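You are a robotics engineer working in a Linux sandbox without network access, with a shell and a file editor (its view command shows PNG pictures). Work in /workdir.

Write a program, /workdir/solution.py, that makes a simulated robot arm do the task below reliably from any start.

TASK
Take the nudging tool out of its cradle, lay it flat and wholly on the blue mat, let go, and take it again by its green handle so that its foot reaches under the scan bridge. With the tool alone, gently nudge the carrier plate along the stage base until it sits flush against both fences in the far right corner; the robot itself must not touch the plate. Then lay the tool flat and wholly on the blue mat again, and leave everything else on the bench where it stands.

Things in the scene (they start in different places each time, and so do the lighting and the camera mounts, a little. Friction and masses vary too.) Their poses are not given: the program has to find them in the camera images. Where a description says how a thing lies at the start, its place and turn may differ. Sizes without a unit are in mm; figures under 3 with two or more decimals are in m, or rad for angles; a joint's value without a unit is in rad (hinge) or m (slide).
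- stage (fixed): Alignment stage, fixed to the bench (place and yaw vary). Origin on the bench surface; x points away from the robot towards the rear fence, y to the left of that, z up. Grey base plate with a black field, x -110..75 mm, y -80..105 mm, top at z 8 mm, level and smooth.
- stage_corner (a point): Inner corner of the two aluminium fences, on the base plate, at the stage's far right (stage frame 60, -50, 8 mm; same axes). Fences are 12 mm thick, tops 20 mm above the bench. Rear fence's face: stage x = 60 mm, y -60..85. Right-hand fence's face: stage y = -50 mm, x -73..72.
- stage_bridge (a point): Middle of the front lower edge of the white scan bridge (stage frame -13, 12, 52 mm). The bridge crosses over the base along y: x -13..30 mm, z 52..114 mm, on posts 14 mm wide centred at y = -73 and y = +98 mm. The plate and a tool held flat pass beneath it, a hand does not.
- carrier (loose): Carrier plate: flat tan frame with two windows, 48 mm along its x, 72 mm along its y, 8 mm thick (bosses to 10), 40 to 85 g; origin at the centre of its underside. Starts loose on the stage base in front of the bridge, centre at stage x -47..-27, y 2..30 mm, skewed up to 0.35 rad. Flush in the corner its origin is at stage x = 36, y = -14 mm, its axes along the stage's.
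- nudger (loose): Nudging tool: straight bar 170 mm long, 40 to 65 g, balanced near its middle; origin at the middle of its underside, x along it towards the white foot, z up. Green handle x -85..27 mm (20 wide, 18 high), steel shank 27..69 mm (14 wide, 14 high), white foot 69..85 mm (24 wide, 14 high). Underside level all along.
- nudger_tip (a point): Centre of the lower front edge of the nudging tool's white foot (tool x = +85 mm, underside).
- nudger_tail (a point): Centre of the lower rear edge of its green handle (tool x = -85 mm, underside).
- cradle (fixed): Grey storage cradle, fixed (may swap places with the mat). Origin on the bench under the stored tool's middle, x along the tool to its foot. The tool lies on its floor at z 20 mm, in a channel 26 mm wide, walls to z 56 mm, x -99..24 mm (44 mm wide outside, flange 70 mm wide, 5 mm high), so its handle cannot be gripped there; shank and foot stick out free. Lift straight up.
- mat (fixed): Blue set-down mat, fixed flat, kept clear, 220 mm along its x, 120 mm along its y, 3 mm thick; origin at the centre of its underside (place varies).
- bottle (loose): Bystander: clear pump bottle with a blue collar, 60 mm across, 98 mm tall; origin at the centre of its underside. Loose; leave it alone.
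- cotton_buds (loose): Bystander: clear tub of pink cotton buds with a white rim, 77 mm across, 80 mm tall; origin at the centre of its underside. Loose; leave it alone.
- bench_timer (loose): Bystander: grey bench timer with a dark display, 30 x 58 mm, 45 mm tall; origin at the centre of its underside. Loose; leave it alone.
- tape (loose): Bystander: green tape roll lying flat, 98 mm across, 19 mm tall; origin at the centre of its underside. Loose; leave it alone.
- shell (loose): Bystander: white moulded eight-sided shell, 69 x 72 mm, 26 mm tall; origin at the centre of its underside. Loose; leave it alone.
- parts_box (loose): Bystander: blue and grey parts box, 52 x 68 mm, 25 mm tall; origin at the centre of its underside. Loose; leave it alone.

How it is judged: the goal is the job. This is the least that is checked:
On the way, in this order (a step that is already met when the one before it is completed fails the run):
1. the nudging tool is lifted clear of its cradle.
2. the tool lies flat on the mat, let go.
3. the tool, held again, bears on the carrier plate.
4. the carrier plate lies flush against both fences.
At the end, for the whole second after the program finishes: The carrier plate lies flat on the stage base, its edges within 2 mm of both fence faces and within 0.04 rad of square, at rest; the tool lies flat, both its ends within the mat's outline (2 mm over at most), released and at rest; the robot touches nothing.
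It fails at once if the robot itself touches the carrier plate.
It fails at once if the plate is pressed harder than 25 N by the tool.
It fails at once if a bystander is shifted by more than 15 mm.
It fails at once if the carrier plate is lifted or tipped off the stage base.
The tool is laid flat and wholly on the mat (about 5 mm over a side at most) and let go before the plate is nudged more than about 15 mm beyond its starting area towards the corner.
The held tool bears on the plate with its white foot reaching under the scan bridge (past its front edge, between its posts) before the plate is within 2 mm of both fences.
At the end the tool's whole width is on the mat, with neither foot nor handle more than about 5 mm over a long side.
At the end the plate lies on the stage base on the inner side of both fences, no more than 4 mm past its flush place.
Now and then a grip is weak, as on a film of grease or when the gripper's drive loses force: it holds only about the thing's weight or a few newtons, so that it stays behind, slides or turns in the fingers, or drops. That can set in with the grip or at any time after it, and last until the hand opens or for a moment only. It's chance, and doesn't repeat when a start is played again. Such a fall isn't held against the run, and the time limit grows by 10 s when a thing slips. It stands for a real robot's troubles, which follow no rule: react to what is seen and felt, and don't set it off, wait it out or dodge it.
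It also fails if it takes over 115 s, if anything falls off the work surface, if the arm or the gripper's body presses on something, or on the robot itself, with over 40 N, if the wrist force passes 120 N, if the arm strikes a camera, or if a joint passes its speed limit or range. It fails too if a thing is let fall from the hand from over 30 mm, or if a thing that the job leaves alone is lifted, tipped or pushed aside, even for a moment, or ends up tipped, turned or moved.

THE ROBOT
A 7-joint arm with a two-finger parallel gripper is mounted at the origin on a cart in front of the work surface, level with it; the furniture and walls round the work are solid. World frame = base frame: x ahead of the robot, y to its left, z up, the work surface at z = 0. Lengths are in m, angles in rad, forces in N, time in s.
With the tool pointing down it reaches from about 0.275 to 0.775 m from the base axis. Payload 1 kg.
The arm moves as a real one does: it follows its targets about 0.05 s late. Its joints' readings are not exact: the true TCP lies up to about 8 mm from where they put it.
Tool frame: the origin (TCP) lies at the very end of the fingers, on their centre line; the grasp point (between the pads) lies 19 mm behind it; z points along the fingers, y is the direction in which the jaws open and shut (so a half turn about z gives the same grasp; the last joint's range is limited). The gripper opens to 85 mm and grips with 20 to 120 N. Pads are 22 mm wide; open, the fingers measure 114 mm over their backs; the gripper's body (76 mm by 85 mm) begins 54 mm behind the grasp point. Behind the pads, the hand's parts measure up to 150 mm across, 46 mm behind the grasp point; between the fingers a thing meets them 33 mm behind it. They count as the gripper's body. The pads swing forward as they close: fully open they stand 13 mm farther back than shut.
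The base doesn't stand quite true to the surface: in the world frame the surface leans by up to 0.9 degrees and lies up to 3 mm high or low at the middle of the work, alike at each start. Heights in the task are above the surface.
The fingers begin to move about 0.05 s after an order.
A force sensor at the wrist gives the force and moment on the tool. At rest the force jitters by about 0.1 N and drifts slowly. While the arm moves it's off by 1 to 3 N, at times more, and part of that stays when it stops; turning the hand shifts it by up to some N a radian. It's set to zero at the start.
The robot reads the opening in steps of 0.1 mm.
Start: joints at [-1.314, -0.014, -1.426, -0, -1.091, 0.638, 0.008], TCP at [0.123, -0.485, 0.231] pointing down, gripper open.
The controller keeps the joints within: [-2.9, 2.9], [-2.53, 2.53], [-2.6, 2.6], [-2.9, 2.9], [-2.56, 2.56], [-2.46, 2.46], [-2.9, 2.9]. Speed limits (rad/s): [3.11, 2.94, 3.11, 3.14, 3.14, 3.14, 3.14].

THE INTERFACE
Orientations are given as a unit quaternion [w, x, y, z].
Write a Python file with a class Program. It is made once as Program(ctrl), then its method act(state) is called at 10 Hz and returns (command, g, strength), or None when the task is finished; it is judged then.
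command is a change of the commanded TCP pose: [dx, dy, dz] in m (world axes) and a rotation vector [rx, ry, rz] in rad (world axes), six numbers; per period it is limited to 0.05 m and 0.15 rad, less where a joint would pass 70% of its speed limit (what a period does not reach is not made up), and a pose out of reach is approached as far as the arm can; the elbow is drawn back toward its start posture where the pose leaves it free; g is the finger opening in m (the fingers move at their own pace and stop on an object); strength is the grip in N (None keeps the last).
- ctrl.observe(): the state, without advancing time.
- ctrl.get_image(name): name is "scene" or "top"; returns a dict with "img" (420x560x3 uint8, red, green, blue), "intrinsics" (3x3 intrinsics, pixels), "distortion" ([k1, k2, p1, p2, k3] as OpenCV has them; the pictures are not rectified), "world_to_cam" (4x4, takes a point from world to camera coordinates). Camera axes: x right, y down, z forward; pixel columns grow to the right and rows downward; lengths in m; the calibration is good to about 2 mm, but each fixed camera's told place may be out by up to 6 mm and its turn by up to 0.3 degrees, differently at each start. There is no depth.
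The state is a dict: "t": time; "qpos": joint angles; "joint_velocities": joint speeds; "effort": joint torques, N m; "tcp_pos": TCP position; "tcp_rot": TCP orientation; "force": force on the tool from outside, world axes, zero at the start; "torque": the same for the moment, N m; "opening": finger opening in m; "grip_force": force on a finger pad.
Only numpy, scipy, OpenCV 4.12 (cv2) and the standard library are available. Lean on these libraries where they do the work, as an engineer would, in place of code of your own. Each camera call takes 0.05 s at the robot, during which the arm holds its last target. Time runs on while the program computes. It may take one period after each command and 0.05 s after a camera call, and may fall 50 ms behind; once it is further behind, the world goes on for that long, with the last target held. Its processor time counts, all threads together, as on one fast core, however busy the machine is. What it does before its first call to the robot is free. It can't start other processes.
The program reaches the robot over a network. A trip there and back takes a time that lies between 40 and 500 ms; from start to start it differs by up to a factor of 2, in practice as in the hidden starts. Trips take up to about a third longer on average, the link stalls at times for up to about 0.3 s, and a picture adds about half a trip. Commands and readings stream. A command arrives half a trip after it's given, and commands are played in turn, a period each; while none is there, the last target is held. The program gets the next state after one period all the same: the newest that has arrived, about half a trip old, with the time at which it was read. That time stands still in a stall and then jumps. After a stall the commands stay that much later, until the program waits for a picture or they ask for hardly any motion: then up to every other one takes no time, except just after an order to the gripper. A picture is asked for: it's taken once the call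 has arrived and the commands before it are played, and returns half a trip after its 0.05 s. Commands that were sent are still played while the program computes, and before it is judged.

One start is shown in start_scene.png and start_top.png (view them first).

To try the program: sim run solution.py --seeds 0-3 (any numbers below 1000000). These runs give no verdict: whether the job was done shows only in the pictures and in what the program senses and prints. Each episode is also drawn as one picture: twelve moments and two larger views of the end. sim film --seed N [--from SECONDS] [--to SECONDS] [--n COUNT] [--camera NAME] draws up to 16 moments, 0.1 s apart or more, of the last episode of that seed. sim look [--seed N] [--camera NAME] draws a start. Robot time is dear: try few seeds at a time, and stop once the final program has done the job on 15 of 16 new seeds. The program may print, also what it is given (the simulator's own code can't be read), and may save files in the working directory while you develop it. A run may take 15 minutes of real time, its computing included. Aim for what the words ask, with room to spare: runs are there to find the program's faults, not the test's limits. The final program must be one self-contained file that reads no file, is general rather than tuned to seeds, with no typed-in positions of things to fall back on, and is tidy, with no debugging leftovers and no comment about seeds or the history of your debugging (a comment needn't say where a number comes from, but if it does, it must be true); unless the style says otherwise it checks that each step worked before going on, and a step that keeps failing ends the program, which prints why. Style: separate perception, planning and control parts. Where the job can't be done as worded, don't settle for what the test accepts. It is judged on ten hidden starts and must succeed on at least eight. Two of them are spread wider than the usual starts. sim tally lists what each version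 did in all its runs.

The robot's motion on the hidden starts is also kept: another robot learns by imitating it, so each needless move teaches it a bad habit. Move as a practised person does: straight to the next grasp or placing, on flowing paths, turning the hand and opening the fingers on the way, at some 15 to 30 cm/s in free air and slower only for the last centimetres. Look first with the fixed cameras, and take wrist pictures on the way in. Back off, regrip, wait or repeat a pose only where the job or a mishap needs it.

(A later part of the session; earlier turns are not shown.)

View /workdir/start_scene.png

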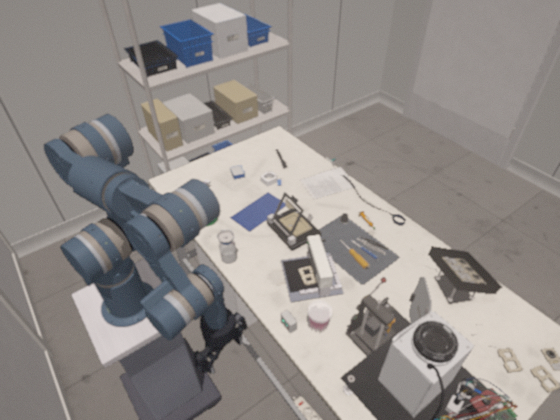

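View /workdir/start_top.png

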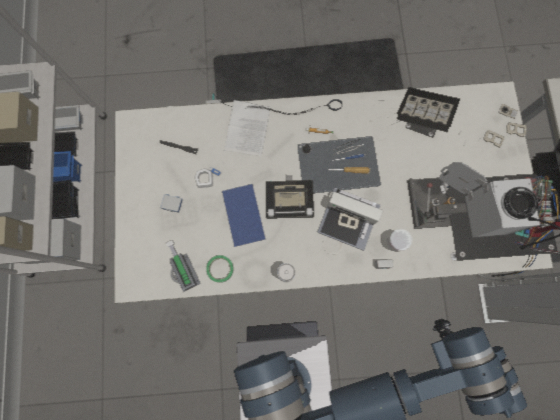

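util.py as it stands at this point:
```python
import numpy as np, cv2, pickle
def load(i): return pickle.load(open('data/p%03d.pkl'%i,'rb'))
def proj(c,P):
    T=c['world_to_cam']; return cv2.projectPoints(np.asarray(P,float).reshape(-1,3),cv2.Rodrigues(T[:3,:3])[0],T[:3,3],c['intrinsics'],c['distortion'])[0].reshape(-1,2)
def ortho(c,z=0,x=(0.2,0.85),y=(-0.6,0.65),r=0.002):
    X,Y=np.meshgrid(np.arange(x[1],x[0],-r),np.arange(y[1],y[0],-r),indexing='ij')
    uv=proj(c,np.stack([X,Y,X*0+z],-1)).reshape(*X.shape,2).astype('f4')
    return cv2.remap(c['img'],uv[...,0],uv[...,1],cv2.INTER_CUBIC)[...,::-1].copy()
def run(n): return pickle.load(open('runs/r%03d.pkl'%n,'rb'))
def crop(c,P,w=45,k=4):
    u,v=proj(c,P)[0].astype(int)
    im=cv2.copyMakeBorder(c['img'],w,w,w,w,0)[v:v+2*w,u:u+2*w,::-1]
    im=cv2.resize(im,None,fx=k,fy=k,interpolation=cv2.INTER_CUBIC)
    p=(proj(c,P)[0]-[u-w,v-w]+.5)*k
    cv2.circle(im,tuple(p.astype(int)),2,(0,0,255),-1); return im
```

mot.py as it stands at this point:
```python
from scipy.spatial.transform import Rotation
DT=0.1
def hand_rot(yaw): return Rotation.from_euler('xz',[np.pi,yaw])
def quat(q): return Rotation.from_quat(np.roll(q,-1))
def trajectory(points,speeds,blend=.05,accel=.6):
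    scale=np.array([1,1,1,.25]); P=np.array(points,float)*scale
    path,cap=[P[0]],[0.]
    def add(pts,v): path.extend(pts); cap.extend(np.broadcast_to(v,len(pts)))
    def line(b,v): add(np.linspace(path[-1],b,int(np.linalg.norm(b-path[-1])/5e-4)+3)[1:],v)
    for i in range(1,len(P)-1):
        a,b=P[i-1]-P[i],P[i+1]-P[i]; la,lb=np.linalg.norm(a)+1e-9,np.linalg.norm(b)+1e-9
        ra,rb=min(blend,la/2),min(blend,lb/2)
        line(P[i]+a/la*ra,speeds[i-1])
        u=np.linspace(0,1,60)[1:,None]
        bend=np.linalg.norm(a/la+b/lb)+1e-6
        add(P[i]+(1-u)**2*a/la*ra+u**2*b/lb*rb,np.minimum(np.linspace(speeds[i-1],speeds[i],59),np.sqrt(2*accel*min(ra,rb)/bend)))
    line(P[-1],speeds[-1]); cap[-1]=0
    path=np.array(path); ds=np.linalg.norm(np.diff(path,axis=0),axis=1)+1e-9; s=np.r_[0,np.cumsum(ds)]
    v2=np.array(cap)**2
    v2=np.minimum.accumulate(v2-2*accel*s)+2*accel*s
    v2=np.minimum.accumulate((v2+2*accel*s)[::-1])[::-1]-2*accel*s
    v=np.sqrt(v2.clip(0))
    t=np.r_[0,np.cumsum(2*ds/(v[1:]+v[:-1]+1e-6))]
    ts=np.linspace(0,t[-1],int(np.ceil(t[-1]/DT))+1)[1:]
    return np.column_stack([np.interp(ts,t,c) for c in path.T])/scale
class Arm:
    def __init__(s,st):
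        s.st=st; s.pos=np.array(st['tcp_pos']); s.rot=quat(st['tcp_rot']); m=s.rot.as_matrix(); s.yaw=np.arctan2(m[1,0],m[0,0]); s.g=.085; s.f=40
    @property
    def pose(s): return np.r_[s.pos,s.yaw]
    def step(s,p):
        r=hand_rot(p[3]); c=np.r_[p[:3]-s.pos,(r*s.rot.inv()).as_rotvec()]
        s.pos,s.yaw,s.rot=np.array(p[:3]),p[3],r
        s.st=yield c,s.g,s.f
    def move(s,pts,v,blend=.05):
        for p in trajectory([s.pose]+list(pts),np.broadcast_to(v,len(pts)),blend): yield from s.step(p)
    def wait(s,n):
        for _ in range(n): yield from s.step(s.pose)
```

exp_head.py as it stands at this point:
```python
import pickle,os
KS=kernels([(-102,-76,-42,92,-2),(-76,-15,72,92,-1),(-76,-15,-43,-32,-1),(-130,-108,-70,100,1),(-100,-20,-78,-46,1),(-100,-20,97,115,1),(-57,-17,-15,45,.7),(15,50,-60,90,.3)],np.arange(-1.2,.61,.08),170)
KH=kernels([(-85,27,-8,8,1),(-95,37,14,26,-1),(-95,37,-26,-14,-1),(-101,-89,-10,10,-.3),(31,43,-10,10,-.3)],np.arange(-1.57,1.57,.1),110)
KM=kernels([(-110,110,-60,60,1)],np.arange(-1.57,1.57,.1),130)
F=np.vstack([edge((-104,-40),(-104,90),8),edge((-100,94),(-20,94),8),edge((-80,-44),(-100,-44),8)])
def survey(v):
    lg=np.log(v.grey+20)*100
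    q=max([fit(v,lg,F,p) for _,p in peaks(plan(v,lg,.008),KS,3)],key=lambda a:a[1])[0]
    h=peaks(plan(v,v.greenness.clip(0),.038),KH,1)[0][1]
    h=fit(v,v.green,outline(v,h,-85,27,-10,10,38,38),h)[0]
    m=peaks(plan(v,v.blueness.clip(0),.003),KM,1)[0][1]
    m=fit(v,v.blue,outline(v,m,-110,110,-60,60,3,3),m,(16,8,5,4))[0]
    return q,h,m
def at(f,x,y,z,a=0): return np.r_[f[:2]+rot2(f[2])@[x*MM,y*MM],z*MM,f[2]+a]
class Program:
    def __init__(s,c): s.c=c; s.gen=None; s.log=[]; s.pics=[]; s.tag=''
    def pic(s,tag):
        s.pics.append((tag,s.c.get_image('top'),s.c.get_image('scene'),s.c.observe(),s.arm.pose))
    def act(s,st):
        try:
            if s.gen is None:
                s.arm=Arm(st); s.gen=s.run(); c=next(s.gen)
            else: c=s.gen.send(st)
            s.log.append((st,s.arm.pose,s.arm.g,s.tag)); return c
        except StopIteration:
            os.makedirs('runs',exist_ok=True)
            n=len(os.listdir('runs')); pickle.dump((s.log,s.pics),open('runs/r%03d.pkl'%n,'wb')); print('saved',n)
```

```bash
cd /workdir; python3 - <<'E'
s=open('mot.py').read()
s=s.replace("def hand_rot(yaw): return Rotation.from_euler('xz',[np.pi,yaw])","def hand_rot(yaw,p): return Rotation.from_euler('xyz',[np.pi,p,yaw])").replace("[1,1,1,.25]","[1,1,1,.25,.25]").replace("np.r_[s.pos,s.yaw]","np.r_[s.pos,s.yaw,s.p]").replace("s.g=.085","s.p=0; s.g=.085").replace("r=hand_rot(p[3]);","r=hand_rot(p[3],p[4]); s.p=p[4];")
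open('mot.py','w').write(s)
s=open('exp_head.py').read()
s=s.replace("def at(f,x,y,z,a=0): return np.r_[f[:2]+rot2(f[2])@[x*MM,y*MM],z*MM,f[2]+a]","def at(f,x,y,z,p=0,a=0): return np.r_[f[:2]+rot2(f[2])@[x*MM,y*MM],z*MM,f[2]+a,p]")
open('exp_head.py','w').write(s)
E
cat > e2.py <<'E'
    def probe(s,d,v,lim,F=2.5):
        a=s.arm; yield from a.wait(4); f0=a.st['force'].copy(); d=np.r_[d,0,0]
        for i in range(int(lim/v/DT)):
            if -(a.st['force']-f0)@d[:3]>F: break
            yield from a.step(a.pose+d*v*DT)
        yield from a.wait(6)
    def run(s):
        a=s.arm; s.pic('start'); q,h,m=survey(View(s.pics[0][1])); print(q,h,m)
        a.g=.05; a.f=20
        yield from a.move([np.r_[.42,-.15,.2,-.4,0],at(h,48,0,150),at(h,48,0,60),at(h,48,0,22)],[.28,.28,.2,.08],.12)
        s.pic('pre'); s.tag='close'; a.g=0
        yield from a.wait(15); s.pic('closed')
        s.tag='centre'; u=np.r_[-np.sin(h[2]),np.cos(h[2]),0,0,0]
        for i in range(12): yield from a.step(a.pose+u*np.clip(u[:3]@a.st['force']*5e-5,-6e-4,6e-4))
        s.tag='lift'; a.f=50
        p=a.pose; p[2]=.1
        yield from a.move([p],.1); s.pic('lifted'); s.tag='carry'
        yield from a.move([at(m,48,0,100),at(m,48,0,18)],.2); s.pic('overmat'); s.tag='down'
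        yield from s.probe([0,0,-1],.006,.03); z=a.pos[2]/MM
        s.tag='open'; a.g=.045
        yield from a.wait(8); s.pic('released');s.tag='shift'
        yield from a.move([at(m,20,0,z+20,-.2),at(m,-20,0,z+4,-.35)],.15); s.pic('pre2'); s.tag='close2'
        a.g=0
        yield from a.wait(10); s.tag='carry2'
        yield from a.move([at(m,-20,0,150,-.35),at(q,-190,16,150,-.35),at(q,-190,16,40,-.35)],.25)
        yield from a.wait(1); s.pic('stage'); s.tag='down2'
        yield from a.move([at(q,-200,16,30,-.35)],.05)
        yield from s.probe([0,0,-1],.006,.03,1.5); s.pic('touch'); s.tag='up'
        p=a.pose;p[2]+=.005
        yield from a.move([p],.05); s.pic('up'); s.tag='push'
        d=np.r_[rot2(q[2])@[np.cos(.4),-np.sin(.4)],0]
        for i in range(3):
          yield from a.move([a.pose+np.r_[d,0,0]*.03],.04); s.pic('push%d'%i)
        s.tag='fence'
        yield from s.probe(np.r_[rot2(q[2])@[1,0],0],.005,.05); s.pic('fence')
E
cat perc.py mot.py exp_head.py e2.py > dev.py; sim run dev.py --seeds 0-1
cat > plot.py <<'E'
from util import *; import sys
import matplotlib; matplotlib.use('Agg'); import matplotlib.pyplot as plt
E
python3 plot.py
cat > show.py <<'E'
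from util import *; import sys
n=int(sys.argv[1]); L,P=run(n)
for st,p,g,tag in L:
  if tag in sys.argv[2:]:
    c,s=np.cos(p[3]),np.sin(p[3]); R=np.array([[c,s,0],[-s,c,0],[0,0,1]])
    f=lambda v,k:' '.join('%7.*f'%(k,x) for x in v)
    print('%-7s%6.2f'%(tag,st['t']),'cmd',f(R@p[:3]*1e3,1),'| tcp',f(R@st['tcp_pos']*1e3,1),'| F',f(R@st['force'],1),'| M',f(R@st['torque'],3),'| %.1f %.1f'%(st['opening']*1e3,st['grip_force']))
E
python3 show.py 2 close centre lift down open close2 down2 fence
```

```text
seed 0: ran (47.74 s, 0.31 s of it while the program computed)
  peaks (forces smoothed over 0.04 s; joint_speed as a share of its limit): {'wrist_N': 12.39, 'joint_speed': 0.26}
  printed:
    [ 0.54713922 -0.30900581 -0.50496938] [0.48892717 0.31650303 0.04504434] [0.60731135 0.11509372 0.12442801]
    saved 2
seed 1: ran (47.6 s, 0.28 s of it while the program computed)
  peaks (forces smoothed over 0.04 s; joint_speed as a share of its limit): {'wrist_N': 39.88, 'joint_speed': 0.29}
  printed:
    [ 0.53919574 -0.28733672 -0.267445  ] [0.52653686 0.15432618 0.29384628] [0.4635199  0.41395972 0.25419718]
    saved 3
seed 0 drawn, picture: /workdir/pics/film_28_0.png
seed 1 drawn, picture: /workdir/pics/film_28_1.png
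2 run
close    5.72 cmd   550.7   294.2    22.0 | tcp   550.6   294.5    36.2 | F    -0.8    -1.2     0.5 | M  -0.006   0.027   0.004 | 50.0 0.0
close    6.41 cmd   550.7   294.2    22.0 | tcp   550.1   293.6    21.5 | F    -1.3    -0.4    -0.0 | M   0.001   0.040   0.017 | 50.0 0.0
close    6.53 cmd   550.7   294.2    22.0 | tcp   550.2   293.5    21.5 | F    -1.3    -0.4    -0.1 | M  -0.004   0.031  -0.001 | 50.0 0.0
close    6.62 cmd   550.7   294.2    22.0 | tcp   550.1   293.6    21.5 | F    -1.3    -0.3    -0.1 | M  -0.013   0.024   0.007 | 38.0 0.0
close    6.72 cmd   550.7   294.2    22.0 | tcp   550.3   293.6    21.5 | F    -1.1    -0.5     0.0 | M  -0.008   0.029  -0.007 | 21.7 0.0
close    6.83 cmd   550.7   294.2    22.0 | tcp   550.4   293.7    21.5 | F    -1.1    -0.3     2.3 | M   0.037   0.082  -0.001 | 13.5 26.6
close    6.92 cmd   550.7   294.2    22.0 | tcp   550.4   293.6    21.5 | F    -1.3    -0.3     2.2 | M   0.033   0.086   0.011 | 13.5 26.6
close    7.02 cmd   550.7   294.2    22.0 | tcp   550.4   293.7    21.5 | F    -2.1    -0.7     2.3 | M  -0.039   0.240   0.030 | 13.5 26.5
close    7.13 cmd   550.7   294.2    22.0 | tcp   550.4   293.7    21.5 | F    -2.2    -0.7     2.5 | M  -0.036   0.258   0.019 | 13.5 26.6
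close    7.22 cmd   550.7   294.2    22.0 | tcp   550.4   293.7    21.5 | F    -1.7    -0.5     2.5 | M   0.002   0.175   0.018 | 13.5 26.6
close    7.33 cmd   550.7   294.2    22.0 | tcp   550.5   293.7    21.7 | F    -1.3    -0.5    -0.5 | M  -0.009   0.033   0.012 | 13.5 26.2
close    7.42 cmd   550.7   294.2    22.0 | tcp   550.5   293.8    22.0 | F    -1.4    -0.5    -0.6 | M  -0.006   0.006   0.009 | 13.5 26.2
close    7.50 cmd   550.7   294.2    22.0 | tcp   550.6   293.8    22.1 | F    -1.3    -0.6    -0.5 | M  -0.008  -0.005   0.016 | 13.5 26.2
close    7.62 cmd   550.7   294.2    22.0 | tcp   550.7   293.8    22.3 | F    -1.3    -0.5    -0.7 | M  -0.003   0.005   0.019 | 13.5 26.2
close    7.72 cmd   550.7   294.2    22.0 | tcp   550.7   293.9    22.5 | F    -1.3    -0.5    -0.5 | M  -0.002   0.013   0.003 | 13.5 26.2
centre   7.83 cmd   550.7   294.1    22.0 | tcp   550.7   293.9    22.5 | F    -1.2    -0.5    -0.5 | M  -0.003   0.007   0.015 | 13.5 26.2
centre   8.49 cmd   550.7   294.1    22.0 | tcp   550.8   293.9    22.7 | F    -1.1    -0.5    -0.6 | M  -0.004   0.002   0.003 | 13.5 26.2
centre   8.61 cmd   550.7   294.1    22.0 | tcp   550.8   293.9    22.6 | F    -1.2    -0.5    -0.5 | M  -0.002   0.007   0.017 | 13.5 26.2
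centre   8.70 cmd   550.7   294.1    22.0 | tcp   550.8   293.9    22.6 | F    -1.0    -0.4    -0.5 | M   0.003  -0.002   0.009 | 13.5 26.2
centre   8.81 cmd   550.7   294.0    22.0 | tcp   550.6   293.8    22.6 | F    -1.1    -0.5    -0.6 | M   0.002   0.011   0.012 | 13.5 26.2
centre   8.90 cmd   550.7   294.0    22.0 | tcp   550.7   293.8    22.6 | F    -1.3    -0.5    -0.6 | M   0.006   0.012   0.010 | 13.5 26.2
centre   9.01 cmd   550.7   294.0    22.0 | tcp   550.8   293.6    22.6 | F    -1.2    -0.5    -0.4 | M  -0.013   0.012   0.007 | 13.5 26.2
centre   9.11 cmd   550.7   294.0    22.0 | tcp   550.7   293.6    22.6 | F    -1.3    -0.6    -0.5 | M   0.001   0.006   0.012 | 13.5 26.2
centre   9.20 cmd   550.7   293.9    22.0 | tcp   550.8   293.6    22.7 | F    -1.2    -0.7    -0.5 | M  -0.003   0.009   0.004 | 13.5 26.2
centre   9.28 cmd   550.7   293.9    22.0 | tcp   551.1   293.7    22.9 | F    -1.2    -0.6    -0.4 | M  -0.004   0.012   0.008 | 13.5 26.2
centre   9.41 cmd   550.7   293.9    22.0 | tcp   550.9   293.7    22.8 | F    -1.3    -0.5    -0.3 | M  -0.010   0.023   0.019 | 13.5 26.2
centre   9.45 cmd   550.7   293.8    22.0 | tcp   550.9   293.7    22.9 | F    -1.3    -0.6    -0.4 | M  -0.002   0.011   0.005 | 13.5 26.2
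lift     9.61 cmd   550.7   293.8    24.7 | tcp   550.9   293.7    22.8 | F    -1.2    -0.6    -0.4 | M  -0.002   0.016   0.010 | 13.5 26.2
lift     9.70 cmd   550.7   293.8    32.6 | tcp   550.9   293.7    22.8 | F    -1.3    -0.6    -0.4 | M  -0.015   0.009   0.015 | 13.5 26.2
lift     9.80 cmd   550.7   293.8    42.1 | tcp   550.9   293.7    22.8 | F    -1.3    -0.5    -0.5 | M  -0.012   0.009  -0.001 | 13.5 26.2
lift     9.89 cmd   550.7   293.8    51.5 | tcp   550.6   293.5    22.8 | F    -1.6    -0.7    -0.6 | M  -0.016   0.015   0.006 | 12.9 55.4
lift    10.00 cmd   550.7   293.8    61.0 | tcp   550.0   293.1    25.7 | F    -1.3     0.1    -1.7 | M  -0.006   0.026   0.012 | 12.9 55.4
lift    10.11 cmd   550.7   293.8    70.5 | tcp   550.1   293.2    36.6 | F    -1.0    -1.0    -1.0 | M  -0.004   0.012   0.012 | 12.9 55.4
lift    10.20 cmd   550.7   293.8    79.9 | tcp   551.3   293.8    47.8 | F    -1.5     0.2    -0.7 | M   0.004   0.010   0.011 | 12.9 55.4
lift    10.30 cmd   550.7   293.8    89.4 | tcp   551.5   294.0    58.3 | F    -1.2    -0.9    -0.0 | M  -0.006   0.007  -0.002 | 12.9 55.4
lift    10.39 cmd   550.7   293.8    97.3 | tcp   551.2   293.8    66.7 | F    -1.2    -0.4    -0.8 | M  -0.010   0.011   0.002 | 12.9 55.4
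lift    10.50 cmd   550.7   293.8   100.0 | tcp   550.8   293.6    76.6 | F    -1.1    -0.9     0.1 | M  -0.006   0.011   0.002 | 12.9 55.4
down    13.09 cmd   664.9    38.8    18.0 | tcp   664.0    36.9    34.0 | F    -1.2    -0.4    -1.2 | M  -0.016   0.035   0.015 | 12.9 55.5
down    13.77 cmd   664.9    38.8    18.0 | tcp   664.5    38.2    17.8 | F    -1.5    -0.5    -0.3 | M  -0.015   0.018   0.019 | 12.9 55.5
down    13.86 cmd   664.9    38.8    18.0 | tcp   664.5    38.3    17.8 | F    -1.6    -0.6    -0.4 | M  -0.009   0.026   0.012 | 12.9 55.5
down    13.97 cmd   664.9    38.8    18.0 | tcp   664.7    38.3    17.8 | F    -1.6    -0.6    -0.3 | M  -0.008   0.020   0.023 | 12.9 55.5
down    14.07 cmd   664.9    38.8    17.4 | tcp   664.7    38.3    17.8 | F    -1.5    -0.5    -0.3 | M  -0.004   0.015   0.008 | 12.9 55.5
down    14.16 cmd   664.9    38.8    16.8 | tcp   664.8    38.3    17.9 | F    -1.5    -0.5    -0.4 | M  -0.007   0.017   0.023 | 12.9 55.5
down    14.25 cmd   664.9    38.8    16.2 | tcp   664.8    38.3    17.8 | F    -1.6    -0.5    -0.3 | M  -0.005   0.020   0.013 | 12.9 55.5
down    14.37 cmd   664.9    38.8    15.6 | tcp   665.0    38.3    17.8 | F    -1.6    -0.5    -0.4 | M  -0.005   0.001   0.018 | 12.9 55.5
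down    14.47 cmd   664.9    38.8    15.0 | tcp   665.3    38.4    17.8 | F    -1.4    -0.6    -0.3 | M  -0.004   0.018   0.002 | 12.9 55.5
down    14.54 cmd   664.9    38.8    14.4 | tcp   665.4    38.3    17.8 | F    -1.5    -0.7    -0.4 | M  -0.009   0.027   0.023 | 12.9 55.5
down    14.67 cmd   664.9    38.8    13.8 | tcp   665.8    38.4    17.9 | F    -1.5    -0.7    -0.4 | M  -0.004   0.009   0.004 | 12.9 55.5
down    14.75 cmd   664.9    38.8    13.2 | tcp   665.9    38.4    17.8 | F    -1.5    -0.6    -0.4 | M  -0.011   0.015   0.012 | 12.9 55.5
down    14.86 cmd   664.9    38.8    12.6 | tcp   665.8    38.4    17.1 | F    -1.7    -0.7    -0.6 | M  -0.010   0.013   0.022 | 12.9 55.5
down    14.97 cmd   664.9    38.8    12.0 | tcp   665.6    38.4    15.8 | F    -1.5    -0.6    -0.3 | M  -0.008   0.021   0.009 | 12.9 55.5
down    15.07 cmd   664.9    38.8    11.4 | tcp   665.4    38.6    14.8 | F    -1.5    -0.4    -0.3 | M  -0.007   0.030   0.002 | 12.9 55.5
down    15.18 cmd   664.9    38.8    10.8 | tcp   665.3    38.6    14.1 | F    -1.7    -0.5    -0.3 | M  -0.011   0.024   0.017 | 12.9 55.5
down    15.28 cmd   664.9    38.8    10.2 | tcp   665.4    38.6    13.3 | F    -1.3    -0.6    -0.4 | M  -0.010   0.005   0.019 | 12.9 55.5
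down    15.36 cmd   664.9    38.8     9.6 | tcp   665.1    38.6    12.5 | F    -1.3    -0.8    -0.5 | M  -0.003   0.021   0.015 | 12.9 55.5
down    15.47 cmd   664.9    38.8     9.0 | tcp   664.9    38.6    11.5 | F    -1.4    -0.6    -0.5 | M  -0.006   0.008   0.014 | 12.9 55.5
down    15.57 cmd   664.9    38.8     9.0 | tcp   665.0    38.6    11.2 | F    -2.5    -0.6     4.8 | M   0.032   0.238   0.018 | 12.9 58.6
down    15.68 cmd   664.9    38.8     9.0 | tcp   665.0    38.6    11.1 | F    -3.3    -0.7     8.0 | M   0.032   0.417   0.012 | 12.9 60.4
down    15.78 cmd   664.9    38.8     9.0 | tcp   665.0    38.6    11.0 | F    -4.3    -0.6    11.7 | M   0.032   0.594   0.015 | 12.9 62.7
down    15.85 cmd   664.9    38.8     9.0 | tcp   665.0    38.6    11.0 | F    -4.2    -0.5    11.7 | M   0.026   0.590   0.017 | 12.9 62.6
down    15.96 cmd   664.9    38.8     9.0 | tcp   665.0    38.6    11.0 | F    -4.3    -0.6    11.7 | M   0.039   0.591   0.001 | 12.9 62.6
down    16.07 cmd   664.9    38.8     9.0 | tcp   665.0    38.6    11.0 | F    -4.2    -0.7    11.6 | M   0.041   0.583   0.016 | 12.9 62.6
open    16.18 cmd   664.9    38.8     9.0 | tcp   665.0    38.6    11.0 | F    -4.9    -0.6    11.9 | M   0.024   0.710   0.008 | 12.9 62.8
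open    16.27 cmd   664.9    38.8     9.0 | tcp   665.0    38.6    11.0 | F    -4.9    -0.6    11.9 | M   0.029   0.694   0.017 | 12.9 62.7
open    16.37 cmd   664.9    38.8     9.0 | tcp   665.0    38.6    11.0 | F    -4.8    -0.7    11.9 | M   0.021   0.693   0.002 | 12.9 62.7
open    16.40 cmd   664.9    38.8     9.0 | tcp   665.0    38.6    11.0 | F    -3.7    -0.7     7.9 | M   0.048   0.460   0.061 | 13.5 37.6
open    16.57 cmd   664.9    38.8     9.0 | tcp   665.5    38.6    10.1 | F    -1.3    -0.5     0.2 | M  -0.025   0.042   0.005 | 37.3 0.0
open    16.67 cmd   664.9    38.8     9.0 | tcp   665.1    38.6     9.5 | F    -1.4    -0.4     0.1 | M  -0.013   0.039   0.016 | 45.0 0.0
open    16.75 cmd   664.9    38.8     9.0 | tcp   664.9    38.6     9.2 | F    -1.5    -0.4    -0.0 | M  -0.006   0.046   0.009 | 45.0 0.0
open    16.86 cmd   664.9    38.8     9.0 | tcp   665.0    38.6     9.3 | F    -1.4    -0.5     0.0 | M  -0.010   0.034   0.017 | 45.0 0.0
close2  18.69 cmd   596.9    38.8    13.0 | tcp   602.8    40.1    13.0 | F    -1.3    -0.3    -0.5 | M  -0.018   0.237  -0.000 | 45.0 0.0
close2  19.33 cmd   596.9    38.8    13.0 | tcp   595.1    38.7    11.6 | F    -2.0     0.4     0.6 | M   0.202   0.318   0.075 | 45.0 0.6
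close2  19.45 cmd   596.9    38.8    13.0 | tcp   595.3    38.6    11.7 | F    -2.1     0.2     0.6 | M   0.142   0.340   0.065 | 45.0 0.5
close2  19.54 cmd   596.9    38.8    13.0 | tcp   596.2    38.7    12.3 | F    -3.2     2.1     6.9 | M   0.491   0.143   0.157 | 34.2 3.5
close2  19.67 cmd   596.9    38.8    13.0 | tcp   597.5    38.6    13.5 | F     0.7    -3.3     4.6 | M  -0.566  -0.404  -0.193 | 18.8 55.3
close2  19.77 cmd   596.9    38.8    13.0 | tcp   597.8    38.5    13.6 | F    -0.4    -2.5     4.2 | M  -0.351  -0.127  -0.127 | 18.8 54.5
close2  19.87 cmd   596.9    38.8    13.0 | tcp   597.8    38.5    13.6 | F    -0.8    -2.6     4.0 | M  -0.357  -0.055  -0.126 | 18.8 54.5
close2  19.95 cmd   596.9    38.8    13.0 | tcp   597.8    38.5    13.7 | F    -1.3    -2.6     2.8 | M  -0.347   0.080  -0.127 | 18.8 53.8
close2  20.05 cmd   596.9    38.8    13.0 | tcp   597.8    38.5    13.9 | F    -0.9    -1.9     0.7 | M  -0.244   0.120  -0.085 | 18.8 52.6
close2  20.16 cmd   596.9    38.8    13.0 | tcp   597.7    38.5    14.1 | F    -0.7    -1.1     0.0 | M  -0.099   0.173  -0.035 | 18.8 51.9
down2   23.45 cmd   436.6    10.3    38.2 | tcp   438.8    10.2    57.3 | F    -1.1    -0.8    -1.1 | M  -0.003   0.301   0.003 | 18.8 51.2
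down2   24.06 cmd   433.3    10.3    35.0 | tcp   438.7    10.4    40.8 | F    -0.8    -0.5    -1.0 | M  -0.004   0.294  -0.006 | 18.8 51.2
down2   24.30 cmd   430.1    10.3    31.8 | tcp   438.9    10.4    40.9 | F    -0.5    -0.6    -0.8 | M  -0.009   0.282  -0.000 | 18.8 51.2
down2   24.42 cmd   428.3    10.3    30.0 | tcp   438.6    10.0    40.6 | F    -0.5    -0.6    -0.2 | M  -0.005   0.264   0.007 | 18.8 51.2
down2   24.51 cmd   428.3    10.3    30.0 | tcp   437.3    10.0    38.3 | F    -0.5    -1.1    -0.4 | M  -0.004   0.264   0.004 | 18.8 51.2
down2   24.62 cmd   428.3    10.3    30.0 | tcp   434.2    10.1    34.4 | F    -0.1    -0.1    -0.6 | M  -0.007   0.252  -0.000 | 18.8 51.2
down2   24.71 cmd   428.3    10.3    30.0 | tcp   430.5    10.1    31.3 | F    -1.1    -0.9    -1.0 | M  -0.014   0.312  -0.003 | 18.8 51.2
down2   24.82 cmd   428.3    10.3    30.0 | tcp   428.1    10.1    29.6 | F    -1.0    -0.6    -1.2 | M  -0.008   0.305   0.002 | 18.8 51.2
down2   24.91 cmd   428.3    10.3    29.4 | tcp   427.9    10.1    29.6 | F    -0.9    -0.5    -0.9 | M  -0.013   0.295  -0.005 | 18.8 51.2
down2   24.98 cmd   428.3    10.3    28.8 | tcp   427.8    10.0    29.6 | F    -0.7    -0.6    -0.8 | M  -0.006   0.284  -0.007 | 18.8 51.2
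down2   25.10 cmd   428.3    10.3    28.2 | tcp   427.6    10.0    29.5 | F    -0.6    -0.6    -0.8 | M  -0.005   0.294   0.011 | 18.8 51.2
down2   25.19 cmd   428.3    10.3    27.6 | tcp   427.8    10.0    29.6 | F    -0.5    -0.6    -0.8 | M  -0.018   0.282   0.008 | 18.8 51.2
down2   25.30 cmd   428.3    10.3    27.0 | tcp   428.1    10.1    29.7 | F    -0.6    -0.6    -0.7 | M  -0.016   0.278  -0.002 | 18.8 51.2
down2   25.41 cmd   428.3    10.3    26.4 | tcp   428.3    10.1    29.8 | F    -0.8    -0.3    -0.8 | M  -0.020   0.274  -0.003 | 18.8 51.2
down2   25.49 cmd   428.3    10.3    25.8 | tcp   428.4    10.1    29.7 | F    -0.5    -0.2    -0.7 | M  -0.016   0.276   0.004 | 18.8 51.2
down2   25.61 cmd   428.3    10.3    25.2 | tcp   428.6    10.1    28.8 | F    -0.4    -0.6    -0.8 | M   0.001   0.270  -0.005 | 18.8 51.2
down2   25.72 cmd   428.3    10.3    24.6 | tcp   429.0    10.1    28.1 | F    -1.0    -0.5    -0.7 | M  -0.011   0.288  -0.005 | 18.8 51.2
down2   25.78 cmd   428.3    10.3    24.0 | tcp   429.2    10.2    27.8 | F    -0.7    -0.3    -0.7 | M  -0.008   0.285  -0.002 | 18.8 51.2
down2   25.78 cmd   428.3    10.3    23.4 | tcp   429.2    10.2    27.8 | F    -0.7    -0.3    -0.7 | M  -0.008   0.285  -0.002 | 18.8 51.2
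down2   26.00 cmd   428.3    10.3    22.8 | tcp   429.9    10.0    26.9 | F    -0.6    -0.6    -0.5 | M  -0.004   0.276  -0.011 | 18.8 51.2
down2   26.10 cmd   428.3    10.3    22.2 | tcp   429.2    10.0    26.0 | F    -0.5    -0.6    -0.3 | M  -0.026   0.283  -0.005 | 18.8 51.2
down2   26.22 cmd   428.3    10.3    21.6 | tcp   428.9    10.0    24.9 | F    -0.8    -0.5    -0.9 | M  -0.007   0.291  -0.003 | 18.8 51.2
< truncated lines 116-142 >
...F    -0.5    -0.5    -0.8 | M  -0.026   0.296  -0.009 | 18.8 51.3
fence   35.23 cmd   512.2   -24.8    17.0 | tcp   511.9   -25.3    17.6 | F    -0.6    -0.4    -0.6 | M  -0.016   0.292  -0.011 | 18.8 51.3
fence   35.35 cmd   512.7   -24.8    17.0 | tcp   511.9   -25.3    17.5 | F    -0.6    -0.5    -0.6 | M  -0.024   0.294  -0.014 | 18.8 51.3
fence   35.44 cmd   513.2   -24.8    17.0 | tcp   511.9   -25.3    17.6 | F    -0.4    -0.7    -0.8 | M  -0.018   0.281   0.003 | 18.8 51.3
fence   35.54 cmd   513.7   -24.8    17.0 | tcp   511.6   -25.2    17.4 | F    -0.5    -0.6    -0.7 | M  -0.018   0.287  -0.000 | 18.8 51.3
fence   35.64 cmd   514.2   -24.8    17.0 | tcp   511.9   -25.3    17.5 | F    -0.4    -0.5    -0.7 | M  -0.005   0.291   0.003 | 18.8 51.3
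fence   35.73 cmd   514.7   -24.8    17.0 | tcp   512.1   -25.3    17.6 | F    -0.6    -0.4    -0.7 | M  -0.021   0.309  -0.008 | 18.8 51.3
fence   35.85 cmd   515.2   -24.8    17.0 | tcp   512.9   -25.3    17.8 | F    -1.0    -0.5    -0.8 | M  -0.018   0.311  -0.009 | 18.8 51.3
fence   35.94 cmd   515.7   -24.8    17.0 | tcp   513.9   -25.4    17.9 | F    -0.7    -0.6    -0.6 | M  -0.018   0.304  -0.012 | 18.8 51.3
fence   36.04 cmd   516.2   -24.8    17.0 | tcp   514.7   -25.4    17.8 | F    -0.7    -0.5    -0.4 | M  -0.022   0.308  -0.011 | 18.8 51.3
fence   36.12 cmd   516.7   -24.8    17.0 | tcp   515.1   -25.4    17.6 | F    -0.7    -0.6    -0.6 | M  -0.016   0.296  -0.011 | 18.8 51.3
fence   36.23 cmd   517.2   -24.8    17.0 | tcp   515.7   -25.2    17.5 | F    -0.8    -0.7    -0.9 | M  -0.022   0.289  -0.018 | 18.8 51.3
fence   36.33 cmd   517.7   -24.8    17.0 | tcp   516.3   -25.0    17.5 | F    -0.7    -0.6    -0.7 | M  -0.012   0.295  -0.005 | 18.8 51.3
fence   36.43 cmd   518.2   -24.8    17.0 | tcp   516.7   -24.9    17.5 | F    -0.8    -0.6    -0.8 | M  -0.031   0.303  -0.008 | 18.8 51.3
fence   36.52 cmd   518.7   -24.8    17.0 | tcp   517.2   -24.9    17.5 | F    -0.5    -0.5    -0.9 | M  -0.021   0.309  -0.004 | 18.8 51.3
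fence   36.62 cmd   519.2   -24.8    17.0 | tcp   517.7   -24.9    17.5 | F    -0.9    -0.4    -0.7 | M  -0.024   0.297  -0.003 | 18.8 51.3
fence   36.75 cmd   519.7   -24.8    17.0 | tcp   518.4   -24.8    17.6 | F    -0.9    -0.6    -0.8 | M  -0.014   0.299  -0.017 | 18.8 51.3
fence   36.84 cmd   520.2   -24.8    17.0 | tcp   518.9   -24.8    17.6 | F    -0.7    -0.7    -0.7 | M  -0.024   0.296  -0.019 | 18.8 51.3
fence   36.95 cmd   520.7   -24.8    17.0 | tcp   519.4   -24.8    17.6 | F    -0.7    -0.3    -0.6 | M  -0.023   0.287  -0.003 | 18.8 51.3
fence   37.03 cmd   521.2   -24.8    17.0 | tcp   519.8   -24.8    17.6 | F    -0.5    -0.6    -0.9 | M  -0.022   0.309  -0.021 | 18.8 51.3
fence   37.14 cmd   521.7   -24.8    17.0 | tcp   520.3   -24.8    17.6 | F    -0.8    -0.6    -0.6 | M  -0.025   0.299  -0.008 | 18.8 51.3
fence   37.24 cmd   522.2   -24.8    17.0 | tcp   520.8   -24.8    17.6 | F    -0.8    -0.7    -0.7 | M  -0.015   0.303  -0.010 | 18.8 51.3
fence   37.33 cmd   522.7   -24.8    17.0 | tcp   521.3   -24.8    17.6 | F    -0.6    -0.5    -0.6 | M  -0.017   0.310  -0.005 | 18.8 51.3
fence   37.44 cmd   523.2   -24.8    17.0 | tcp   521.8   -24.8    17.6 | F    -0.6    -0.7    -0.8 | M  -0.018   0.293  -0.011 | 18.8 51.3
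fence   37.54 cmd   523.7   -24.8    17.0 | tcp   522.3   -24.8    17.6 | F    -0.5    -0.8    -0.8 | M  -0.021   0.294  -0.010 | 18.8 51.3
fence   37.62 cmd   524.2   -24.8    17.0 | tcp   522.8   -24.7    17.6 | F    -0.7    -0.9    -0.9 | M  -0.025   0.294  -0.015 | 18.8 51.3
fence   37.73 cmd   524.7   -24.8    17.0 | tcp   523.3   -24.8    17.6 | F    -0.7    -0.6    -0.6 | M  -0.027   0.299  -0.011 | 18.8 51.3
fence   37.84 cmd   525.2   -24.8    17.0 | tcp   523.8   -24.7    17.5 | F    -0.8    -0.6    -0.6 | M  -0.024   0.297  -0.012 | 18.8 51.3
fence   37.95 cmd   525.7   -24.8    17.0 | tcp   524.4   -24.7    17.6 | F    -0.6    -0.5    -0.5 | M  -0.027   0.293   0.001 | 18.8 51.3
fence   38.04 cmd   526.2   -24.8    17.0 | tcp   524.8   -24.7    17.6 | F    -0.9    -0.5    -0.7 | M  -0.021   0.298  -0.004 | 18.8 51.3
fence   38.15 cmd   526.7   -24.8    17.0 | tcp   525.3   -24.7    17.6 | F    -0.8    -0.6    -0.8 | M  -0.020   0.291  -0.003 | 18.8 51.3
fence   38.24 cmd   527.2   -24.8    17.0 | tcp   525.9   -24.7    17.6 | F    -0.6    -0.8    -0.5 | M  -0.024   0.291  -0.019 | 18.8 51.3
fence   38.34 cmd   527.7   -24.8    17.0 | tcp   526.3   -24.9    17.5 | F    -0.5    -0.7    -0.5 | M  -0.024   0.292  -0.002 | 18.8 51.3
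fence   38.43 cmd   528.2   -24.8    17.0 | tcp   526.8   -24.9    17.6 | F    -0.4    -0.8    -0.6 | M  -0.021   0.286  -0.017 | 18.8 51.3
fence   38.52 cmd   528.7   -24.8    17.0 | tcp   527.2   -25.0    17.5 | F    -0.6    -0.6    -0.6 | M  -0.029   0.292  -0.007 | 18.8 51.3
fence   38.65 cmd   529.2   -24.8    17.0 | tcp   527.9   -24.9    17.6 | F    -0.7    -0.6    -0.9 | M  -0.023   0.305  -0.024 | 18.8 51.3
fence   38.75 cmd   529.7   -24.8    17.0 | tcp   528.3   -24.9    17.6 | F    -0.7    -0.4    -0.9 | M  -0.026   0.289  -0.029 | 18.8 51.3
fence   38.83 cmd   530.2   -24.8    17.0 | tcp   528.7   -24.9    17.6 | F    -0.8    -0.5    -0.8 | M  -0.029   0.287  -0.026 | 18.8 51.3
fence   38.95 cmd   530.7   -24.8    17.0 | tcp   529.4   -25.1    17.6 | F    -0.6    -0.2    -0.7 | M  -0.012   0.286   0.000 | 18.8 51.3
fence   39.05 cmd   531.2   -24.8    17.0 | tcp   529.8   -25.1    17.6 | F    -0.6    -0.4    -0.7 | M  -0.006   0.279   0.005 | 18.8 51.3
fence   39.13 cmd   531.7   -24.8    17.0 | tcp   530.2   -25.1    17.5 | F    -0.9    -0.4    -0.8 | M  -0.001   0.278   0.006 | 18.8 51.2
fence   39.24 cmd   532.2   -24.8    17.0 | tcp   530.8   -25.0    17.6 | F    -0.9    -0.4    -0.8 | M  -0.007   0.290   0.007 | 18.8 51.2
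fence   39.34 cmd   532.7   -24.8    17.0 | tcp   531.3   -25.1    17.6 | F    -0.8    -0.3    -0.6 | M  -0.000   0.294   0.017 | 18.8 51.2
fence   39.44 cmd   533.2   -24.8    17.0 | tcp   531.8   -25.0    17.6 | F    -0.8    -0.5    -0.6 | M  -0.024   0.281  -0.003 | 18.8 51.2
fence   39.53 cmd   533.7   -24.8    17.0 | tcp   532.3   -25.1    17.6 | F    -0.8    -0.4    -0.8 | M   0.002   0.287   0.003 | 18.8 51.2
fence   39.63 cmd   534.2   -24.8    17.0 | tcp   532.7   -25.1    17.6 | F    -0.6    -0.2    -0.6 | M  -0.013   0.275  -0.008 | 18.8 51.2
fence   39.74 cmd   534.7   -24.8    17.0 | tcp   533.3   -25.0    17.6 | F    -0.6    -0.5    -0.7 | M  -0.010   0.277  -0.005 | 18.8 51.2
fence   39.84 cmd   535.2   -24.8    17.0 | tcp   533.8   -25.0    17.6 | F    -0.8    -0.5    -0.7 | M  -0.008   0.282  -0.019 | 18.8 51.2
fence   39.95 cmd   535.7   -24.8    17.0 | tcp   534.3   -25.0    17.6 | F    -0.7    -0.4    -0.7 | M  -0.002   0.282   0.015 | 18.8 51.2
fence   40.04 cmd   536.2   -24.8    17.0 | tcp   534.8   -25.0    17.6 | F    -0.9    -0.4    -0.8 | M  -0.029   0.279  -0.001 | 18.8 51.2
fence   40.14 cmd   536.7   -24.8    17.0 | tcp   535.3   -25.0    17.6 | F    -0.7    -0.6    -0.8 | M  -0.030   0.295  -0.012 | 18.8 51.2
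fence   40.24 cmd   537.2   -24.8    17.0 | tcp   535.8   -25.0    17.6 | F    -0.8    -0.6    -0.7 | M  -0.025   0.283  -0.004 | 18.8 51.2
fence   40.34 cmd   537.7   -24.8    17.0 | tcp   536.3   -25.0    17.6 | F    -0.6    -0.6    -0.8 | M  -0.024   0.285  -0.015 | 18.8 51.2
fence   40.44 cmd   538.2   -24.8    17.0 | tcp   536.8   -25.0    17.6 | F    -0.7    -0.6    -0.8 | M  -0.024   0.293  -0.004 | 18.8 51.2
fence   40.55 cmd   538.7   -24.8    17.0 | tcp   537.3   -24.9    17.5 | F    -0.6    -0.5    -0.6 | M  -0.017   0.291  -0.011 | 18.8 51.2
fence   40.64 cmd   539.2   -24.8    17.0 | tcp   537.8   -24.9    17.6 | F    -0.6    -0.5    -0.6 | M  -0.015   0.293  -0.008 | 18.8 51.2
fence   40.74 cmd   539.7   -24.8    17.0 | tcp   538.3   -25.0    17.5 | F    -0.7    -0.6    -0.6 | M  -0.034   0.290  -0.012 | 18.8 51.2
fence   40.83 cmd   540.2   -24.8    17.0 | tcp   538.7   -24.9    17.6 | F    -0.9    -0.5    -0.8 | M  -0.027   0.309  -0.004 | 18.8 51.2
fence   40.95 cmd   540.7   -24.8    17.0 | tcp   539.3   -25.1    17.6 | F    -0.8    -0.6    -0.8 | M  -0.006   0.293   0.004 | 18.8 51.2
fence   41.02 cmd   541.2   -24.8    17.0 | tcp   539.7   -25.1    17.6 | F    -0.7    -0.5    -0.7 | M  -0.021   0.289   0.008 | 18.8 51.2
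fence   41.15 cmd   541.7   -24.8    17.0 | tcp   540.3   -25.1    17.6 | F    -0.9    -0.5    -0.6 | M  -0.011   0.285  -0.006 | 18.8 51.2
fence   41.23 cmd   542.2   -24.8    17.0 | tcp   540.7   -25.1    17.6 | F    -0.6    -0.6    -0.7 | M  -0.020   0.281  -0.003 | 18.8 51.2
fence   41.33 cmd   542.7   -24.8    17.0 | tcp   541.2   -25.1    17.6 | F    -0.6    -0.3    -0.6 | M   0.002   0.282  -0.002 | 18.8 51.2
fence   41.43 cmd   543.2   -24.8    17.0 | tcp   541.8   -25.1    17.6 | F    -0.5    -0.3    -1.0 | M  -0.000   0.289   0.017 | 18.8 51.2
fence   41.54 cmd   543.7   -24.8    17.0 | tcp   542.3   -25.0    17.6 | F    -0.6    -0.5    -0.7 | M  -0.009   0.292   0.007 | 18.8 51.2
fence   41.63 cmd   544.2   -24.8    17.0 | tcp   542.7   -25.0    17.6 | F    -0.8    -0.4    -0.9 | M  -0.024   0.291  -0.012 | 18.8 51.2
fence   41.73 cmd   544.7   -24.8    17.0 | tcp   543.2   -25.1    17.6 | F    -0.8    -0.5    -0.7 | M  -0.008   0.295   0.010 | 18.8 51.2
fence   41.82 cmd   545.2   -24.8    17.0 | tcp   543.7   -25.0    17.6 | F    -0.8    -0.6    -0.9 | M  -0.014   0.288   0.002 | 18.8 51.2
fence   41.93 cmd   545.7   -24.8    17.0 | tcp   544.3   -25.0    17.6 | F    -0.6    -0.5    -0.6 | M  -0.010   0.280  -0.000 | 18.8 51.2
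fence   42.05 cmd   546.2   -24.8    17.0 | tcp   544.9   -25.0    17.6 | F    -0.5    -0.4    -0.8 | M  -0.005   0.278  -0.003 | 18.8 51.2
fence   42.13 cmd   546.7   -24.8    17.0 | tcp   545.3   -25.0    17.6 | F    -0.5    -0.6    -0.8 | M  -0.011   0.281   0.008 | 18.8 51.2
fence   42.25 cmd   547.2   -24.8    17.0 | tcp   545.9   -24.9    17.6 | F    -0.3    -0.4    -0.7 | M  -0.010   0.284  -0.003 | 18.8 51.2
fence   42.34 cmd   547.7   -24.8    17.0 | tcp   546.3   -25.0    17.6 | F    -0.5    -0.6    -0.7 | M  -0.011   0.290  -0.006 | 18.8 51.2
fence   42.42 cmd   548.2   -24.8    17.0 | tcp   546.7   -25.0    17.6 | F    -0.7    -0.6    -0.9 | M  -0.020   0.283   0.005 | 18.8 51.2
fence   42.52 cmd   548.7   -24.8    17.0 | tcp   547.1   -24.9    17.5 | F    -0.6    -0.6    -0.6 | M  -0.012   0.285   0.001 | 18.8 51.2
fence   42.63 cmd   549.2   -24.8    17.0 | tcp   547.8   -24.9    17.6 | F    -0.5    -0.6    -0.7 | M  -0.011   0.294   0.007 | 18.8 51.2
fence   42.75 cmd   549.7   -24.8    17.0 | tcp   548.3   -24.9    17.5 | F    -0.7    -0.5    -0.9 | M  -0.019   0.284  -0.002 | 18.8 51.2
fence   42.84 cmd   550.2   -24.8    17.0 | tcp   548.8   -25.0    17.6 | F    -0.5    -0.3    -0.7 | M  -0.001   0.282   0.000 | 18.8 51.2
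fence   42.94 cmd   550.7   -24.8    17.0 | tcp   549.3   -25.1    17.6 | F    -0.8    -0.5    -0.9 | M  -0.008   0.282   0.009 | 18.8 51.2
fence   43.05 cmd   551.2   -24.8    17.0 | tcp   549.9   -25.1    17.6 | F    -0.6    -0.3    -0.8 | M  -0.000   0.283  -0.006 | 18.8 51.2
fence   43.12 cmd   551.7   -24.8    17.0 | tcp   550.2   -25.1    17.6 | F    -0.8    -0.5    -0.7 | M  -0.005   0.285   0.004 | 18.8 51.2
fence   43.23 cmd   552.2   -24.8    17.0 | tcp   550.7   -25.1    17.6 | F    -0.7    -0.5    -0.6 | M  -0.016   0.284  -0.004 | 18.8 51.2
fence   43.34 cmd   552.7   -24.8    17.0 | tcp   551.3   -25.1    17.5 | F    -0.8    -0.5    -0.7 | M  -0.013   0.286  -0.001 | 18.8 51.2
fence   43.45 cmd   553.2   -24.8    17.0 | tcp   551.8   -25.1    17.6 | F    -0.8    -0.4    -0.8 | M  -0.023   0.283   0.002 | 18.8 51.2
fence   43.54 cmd   553.7   -24.8    17.0 | tcp   552.3   -25.0    17.6 | F    -0.7    -0.5    -0.9 | M  -0.010   0.292   0.001 | 18.8 51.2
fence   43.65 cmd   554.2   -24.8    17.0 | tcp   552.9   -25.1    17.6 | F    -0.7    -0.5    -0.8 | M  -0.012   0.280   0.003 | 18.8 51.2
fence   43.74 cmd   554.7   -24.8    17.0 | tcp   553.3   -25.1    17.6 | F    -0.8    -0.5    -0.7 | M  -0.013   0.298  -0.003 | 18.8 51.2
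fence   43.84 cmd   555.2   -24.8    17.0 | tcp   553.8   -25.0    17.6 | F    -0.8    -0.6    -0.7 | M  -0.017   0.293   0.008 | 18.8 51.2
fence   43.88 cmd   555.7   -24.8    17.0 | tcp   554.0   -25.0    17.6 | F    -0.5    -0.6    -0.7 | M  -0.002   0.276  -0.004 | 18.8 51.2
fence   44.03 cmd   556.2   -24.8    17.0 | tcp   554.8   -25.0    17.6 | F    -0.6    -0.7    -0.6 | M  -0.018   0.273  -0.002 | 18.8 51.2
fence   44.12 cmd   556.7   -24.8    17.0 | tcp   555.1   -25.0    17.6 | F    -0.6    -0.6    -0.7 | M  -0.021   0.282  -0.003 | 18.8 51.2
fence   44.23 cmd   557.2   -24.8    17.0 | tcp   555.4   -25.0    17.5 | F    -0.6    -0.4    -0.7 | M  -0.002   0.287   0.000 | 18.8 51.2
fence   44.34 cmd   557.7   -24.8    17.0 | tcp   556.0   -25.0    17.6 | F    -0.9    -0.7    -1.0 | M  -0.020   0.290   0.001 | 18.8 51.2
fence   44.43 cmd   558.2   -24.8    17.0 | tcp   556.5   -24.9    17.6 | F    -0.9    -0.3    -0.8 | M  -0.015   0.283   0.006 | 18.8 51.2
fence   44.55 cmd   558.7   -24.8    17.0 | tcp   557.1   -24.9    17.6 | F    -0.6    -0.6    -0.8 | M  -0.009   0.285  -0.007 | 18.8 51.2
fence   44.65 cmd   559.2   -24.8    17.0 | tcp   557.6   -25.0    17.6 | F    -0.5    -0.8    -0.7 | M  -0.011   0.292  -0.008 | 18.8 51.2
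fence   44.74 cmd   559.7   -24.8    17.0 | tcp   558.1   -25.0    17.6 | F    -0.8    -0.7    -1.0 | M  -0.020   0.289   0.004 | 18.8 51.2
fence   44.84 cmd   560.2   -24.8    17.0 | tcp   558.6   -25.0    17.6 | F    -0.9    -0.4    -0.9 | M  -0.013   0.281  -0.009 | 18.8 51.2
fence   44.95 cmd   560.7   -24.8    17.0 | tcp   559.1   -24.9    17.6 | F    -0.6    -0.4    -0.9 | M  -0.022   0.285  -0.000 | 18.8 51.2
fence   45.04 cmd   561.2   -24.8    17.0 | tcp   559.5   -24.9    17.6 | F    -0.5    -0.5    -0.6 | M  -0.007   0.281  -0.001 | 18.8 51.2
fence   45.14 cmd   561.2   -24.8    17.0 | tcp   560.0   -24.9    17.6 | F    -0.8    -0.8    -0.7 | M  -0.011   0.280  -0.005 | 18.8 51.2
fence   45.24 cmd   561.2   -24.8    17.0 | tcp   560.6   -25.1    17.6 | F    -0.7    -0.8    -0.7 | M  -0.014   0.281  -0.006 | 18.8 51.2
fence   45.35 cmd   561.2   -24.8    17.0 | tcp   561.1   -25.1    17.6 | F    -0.6    -0.6    -0.8 | M  -0.013   0.292  -0.000 | 18.8 51.2
fence   45.45 cmd   561.2   -24.8    17.0 | tcp   561.5   -25.1    17.6 | F    -0.6    -0.7    -0.9 | M  -0.016   0.278  -0.002 | 18.8 51.2
fence   45.54 cmd   561.2   -24.8    17.0 | tcp   561.5   -25.1    17.6 | F    -0.6    -0.6    -0.8 | M  -0.010   0.283  -0.001 | 18.8 51.2
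fence   45.56 cmd   561.2   -24.8    17.0 | tcp   561.5   -25.1    17.6 | F    -0.7    -0.7    -0.8 | M  -0.010   0.287   0.008 | 18.8 51.2
Traceback (most recent call last):
  File "/workdir/plot.py", line 2, in <module>
    import matplotlib; matplotlib.use('Agg'); import matplotlib.pyplot as plt
    ^^^^^^^^^^^^^^^^^
ModuleNotFoundError: No module named 'matplotlib'
```

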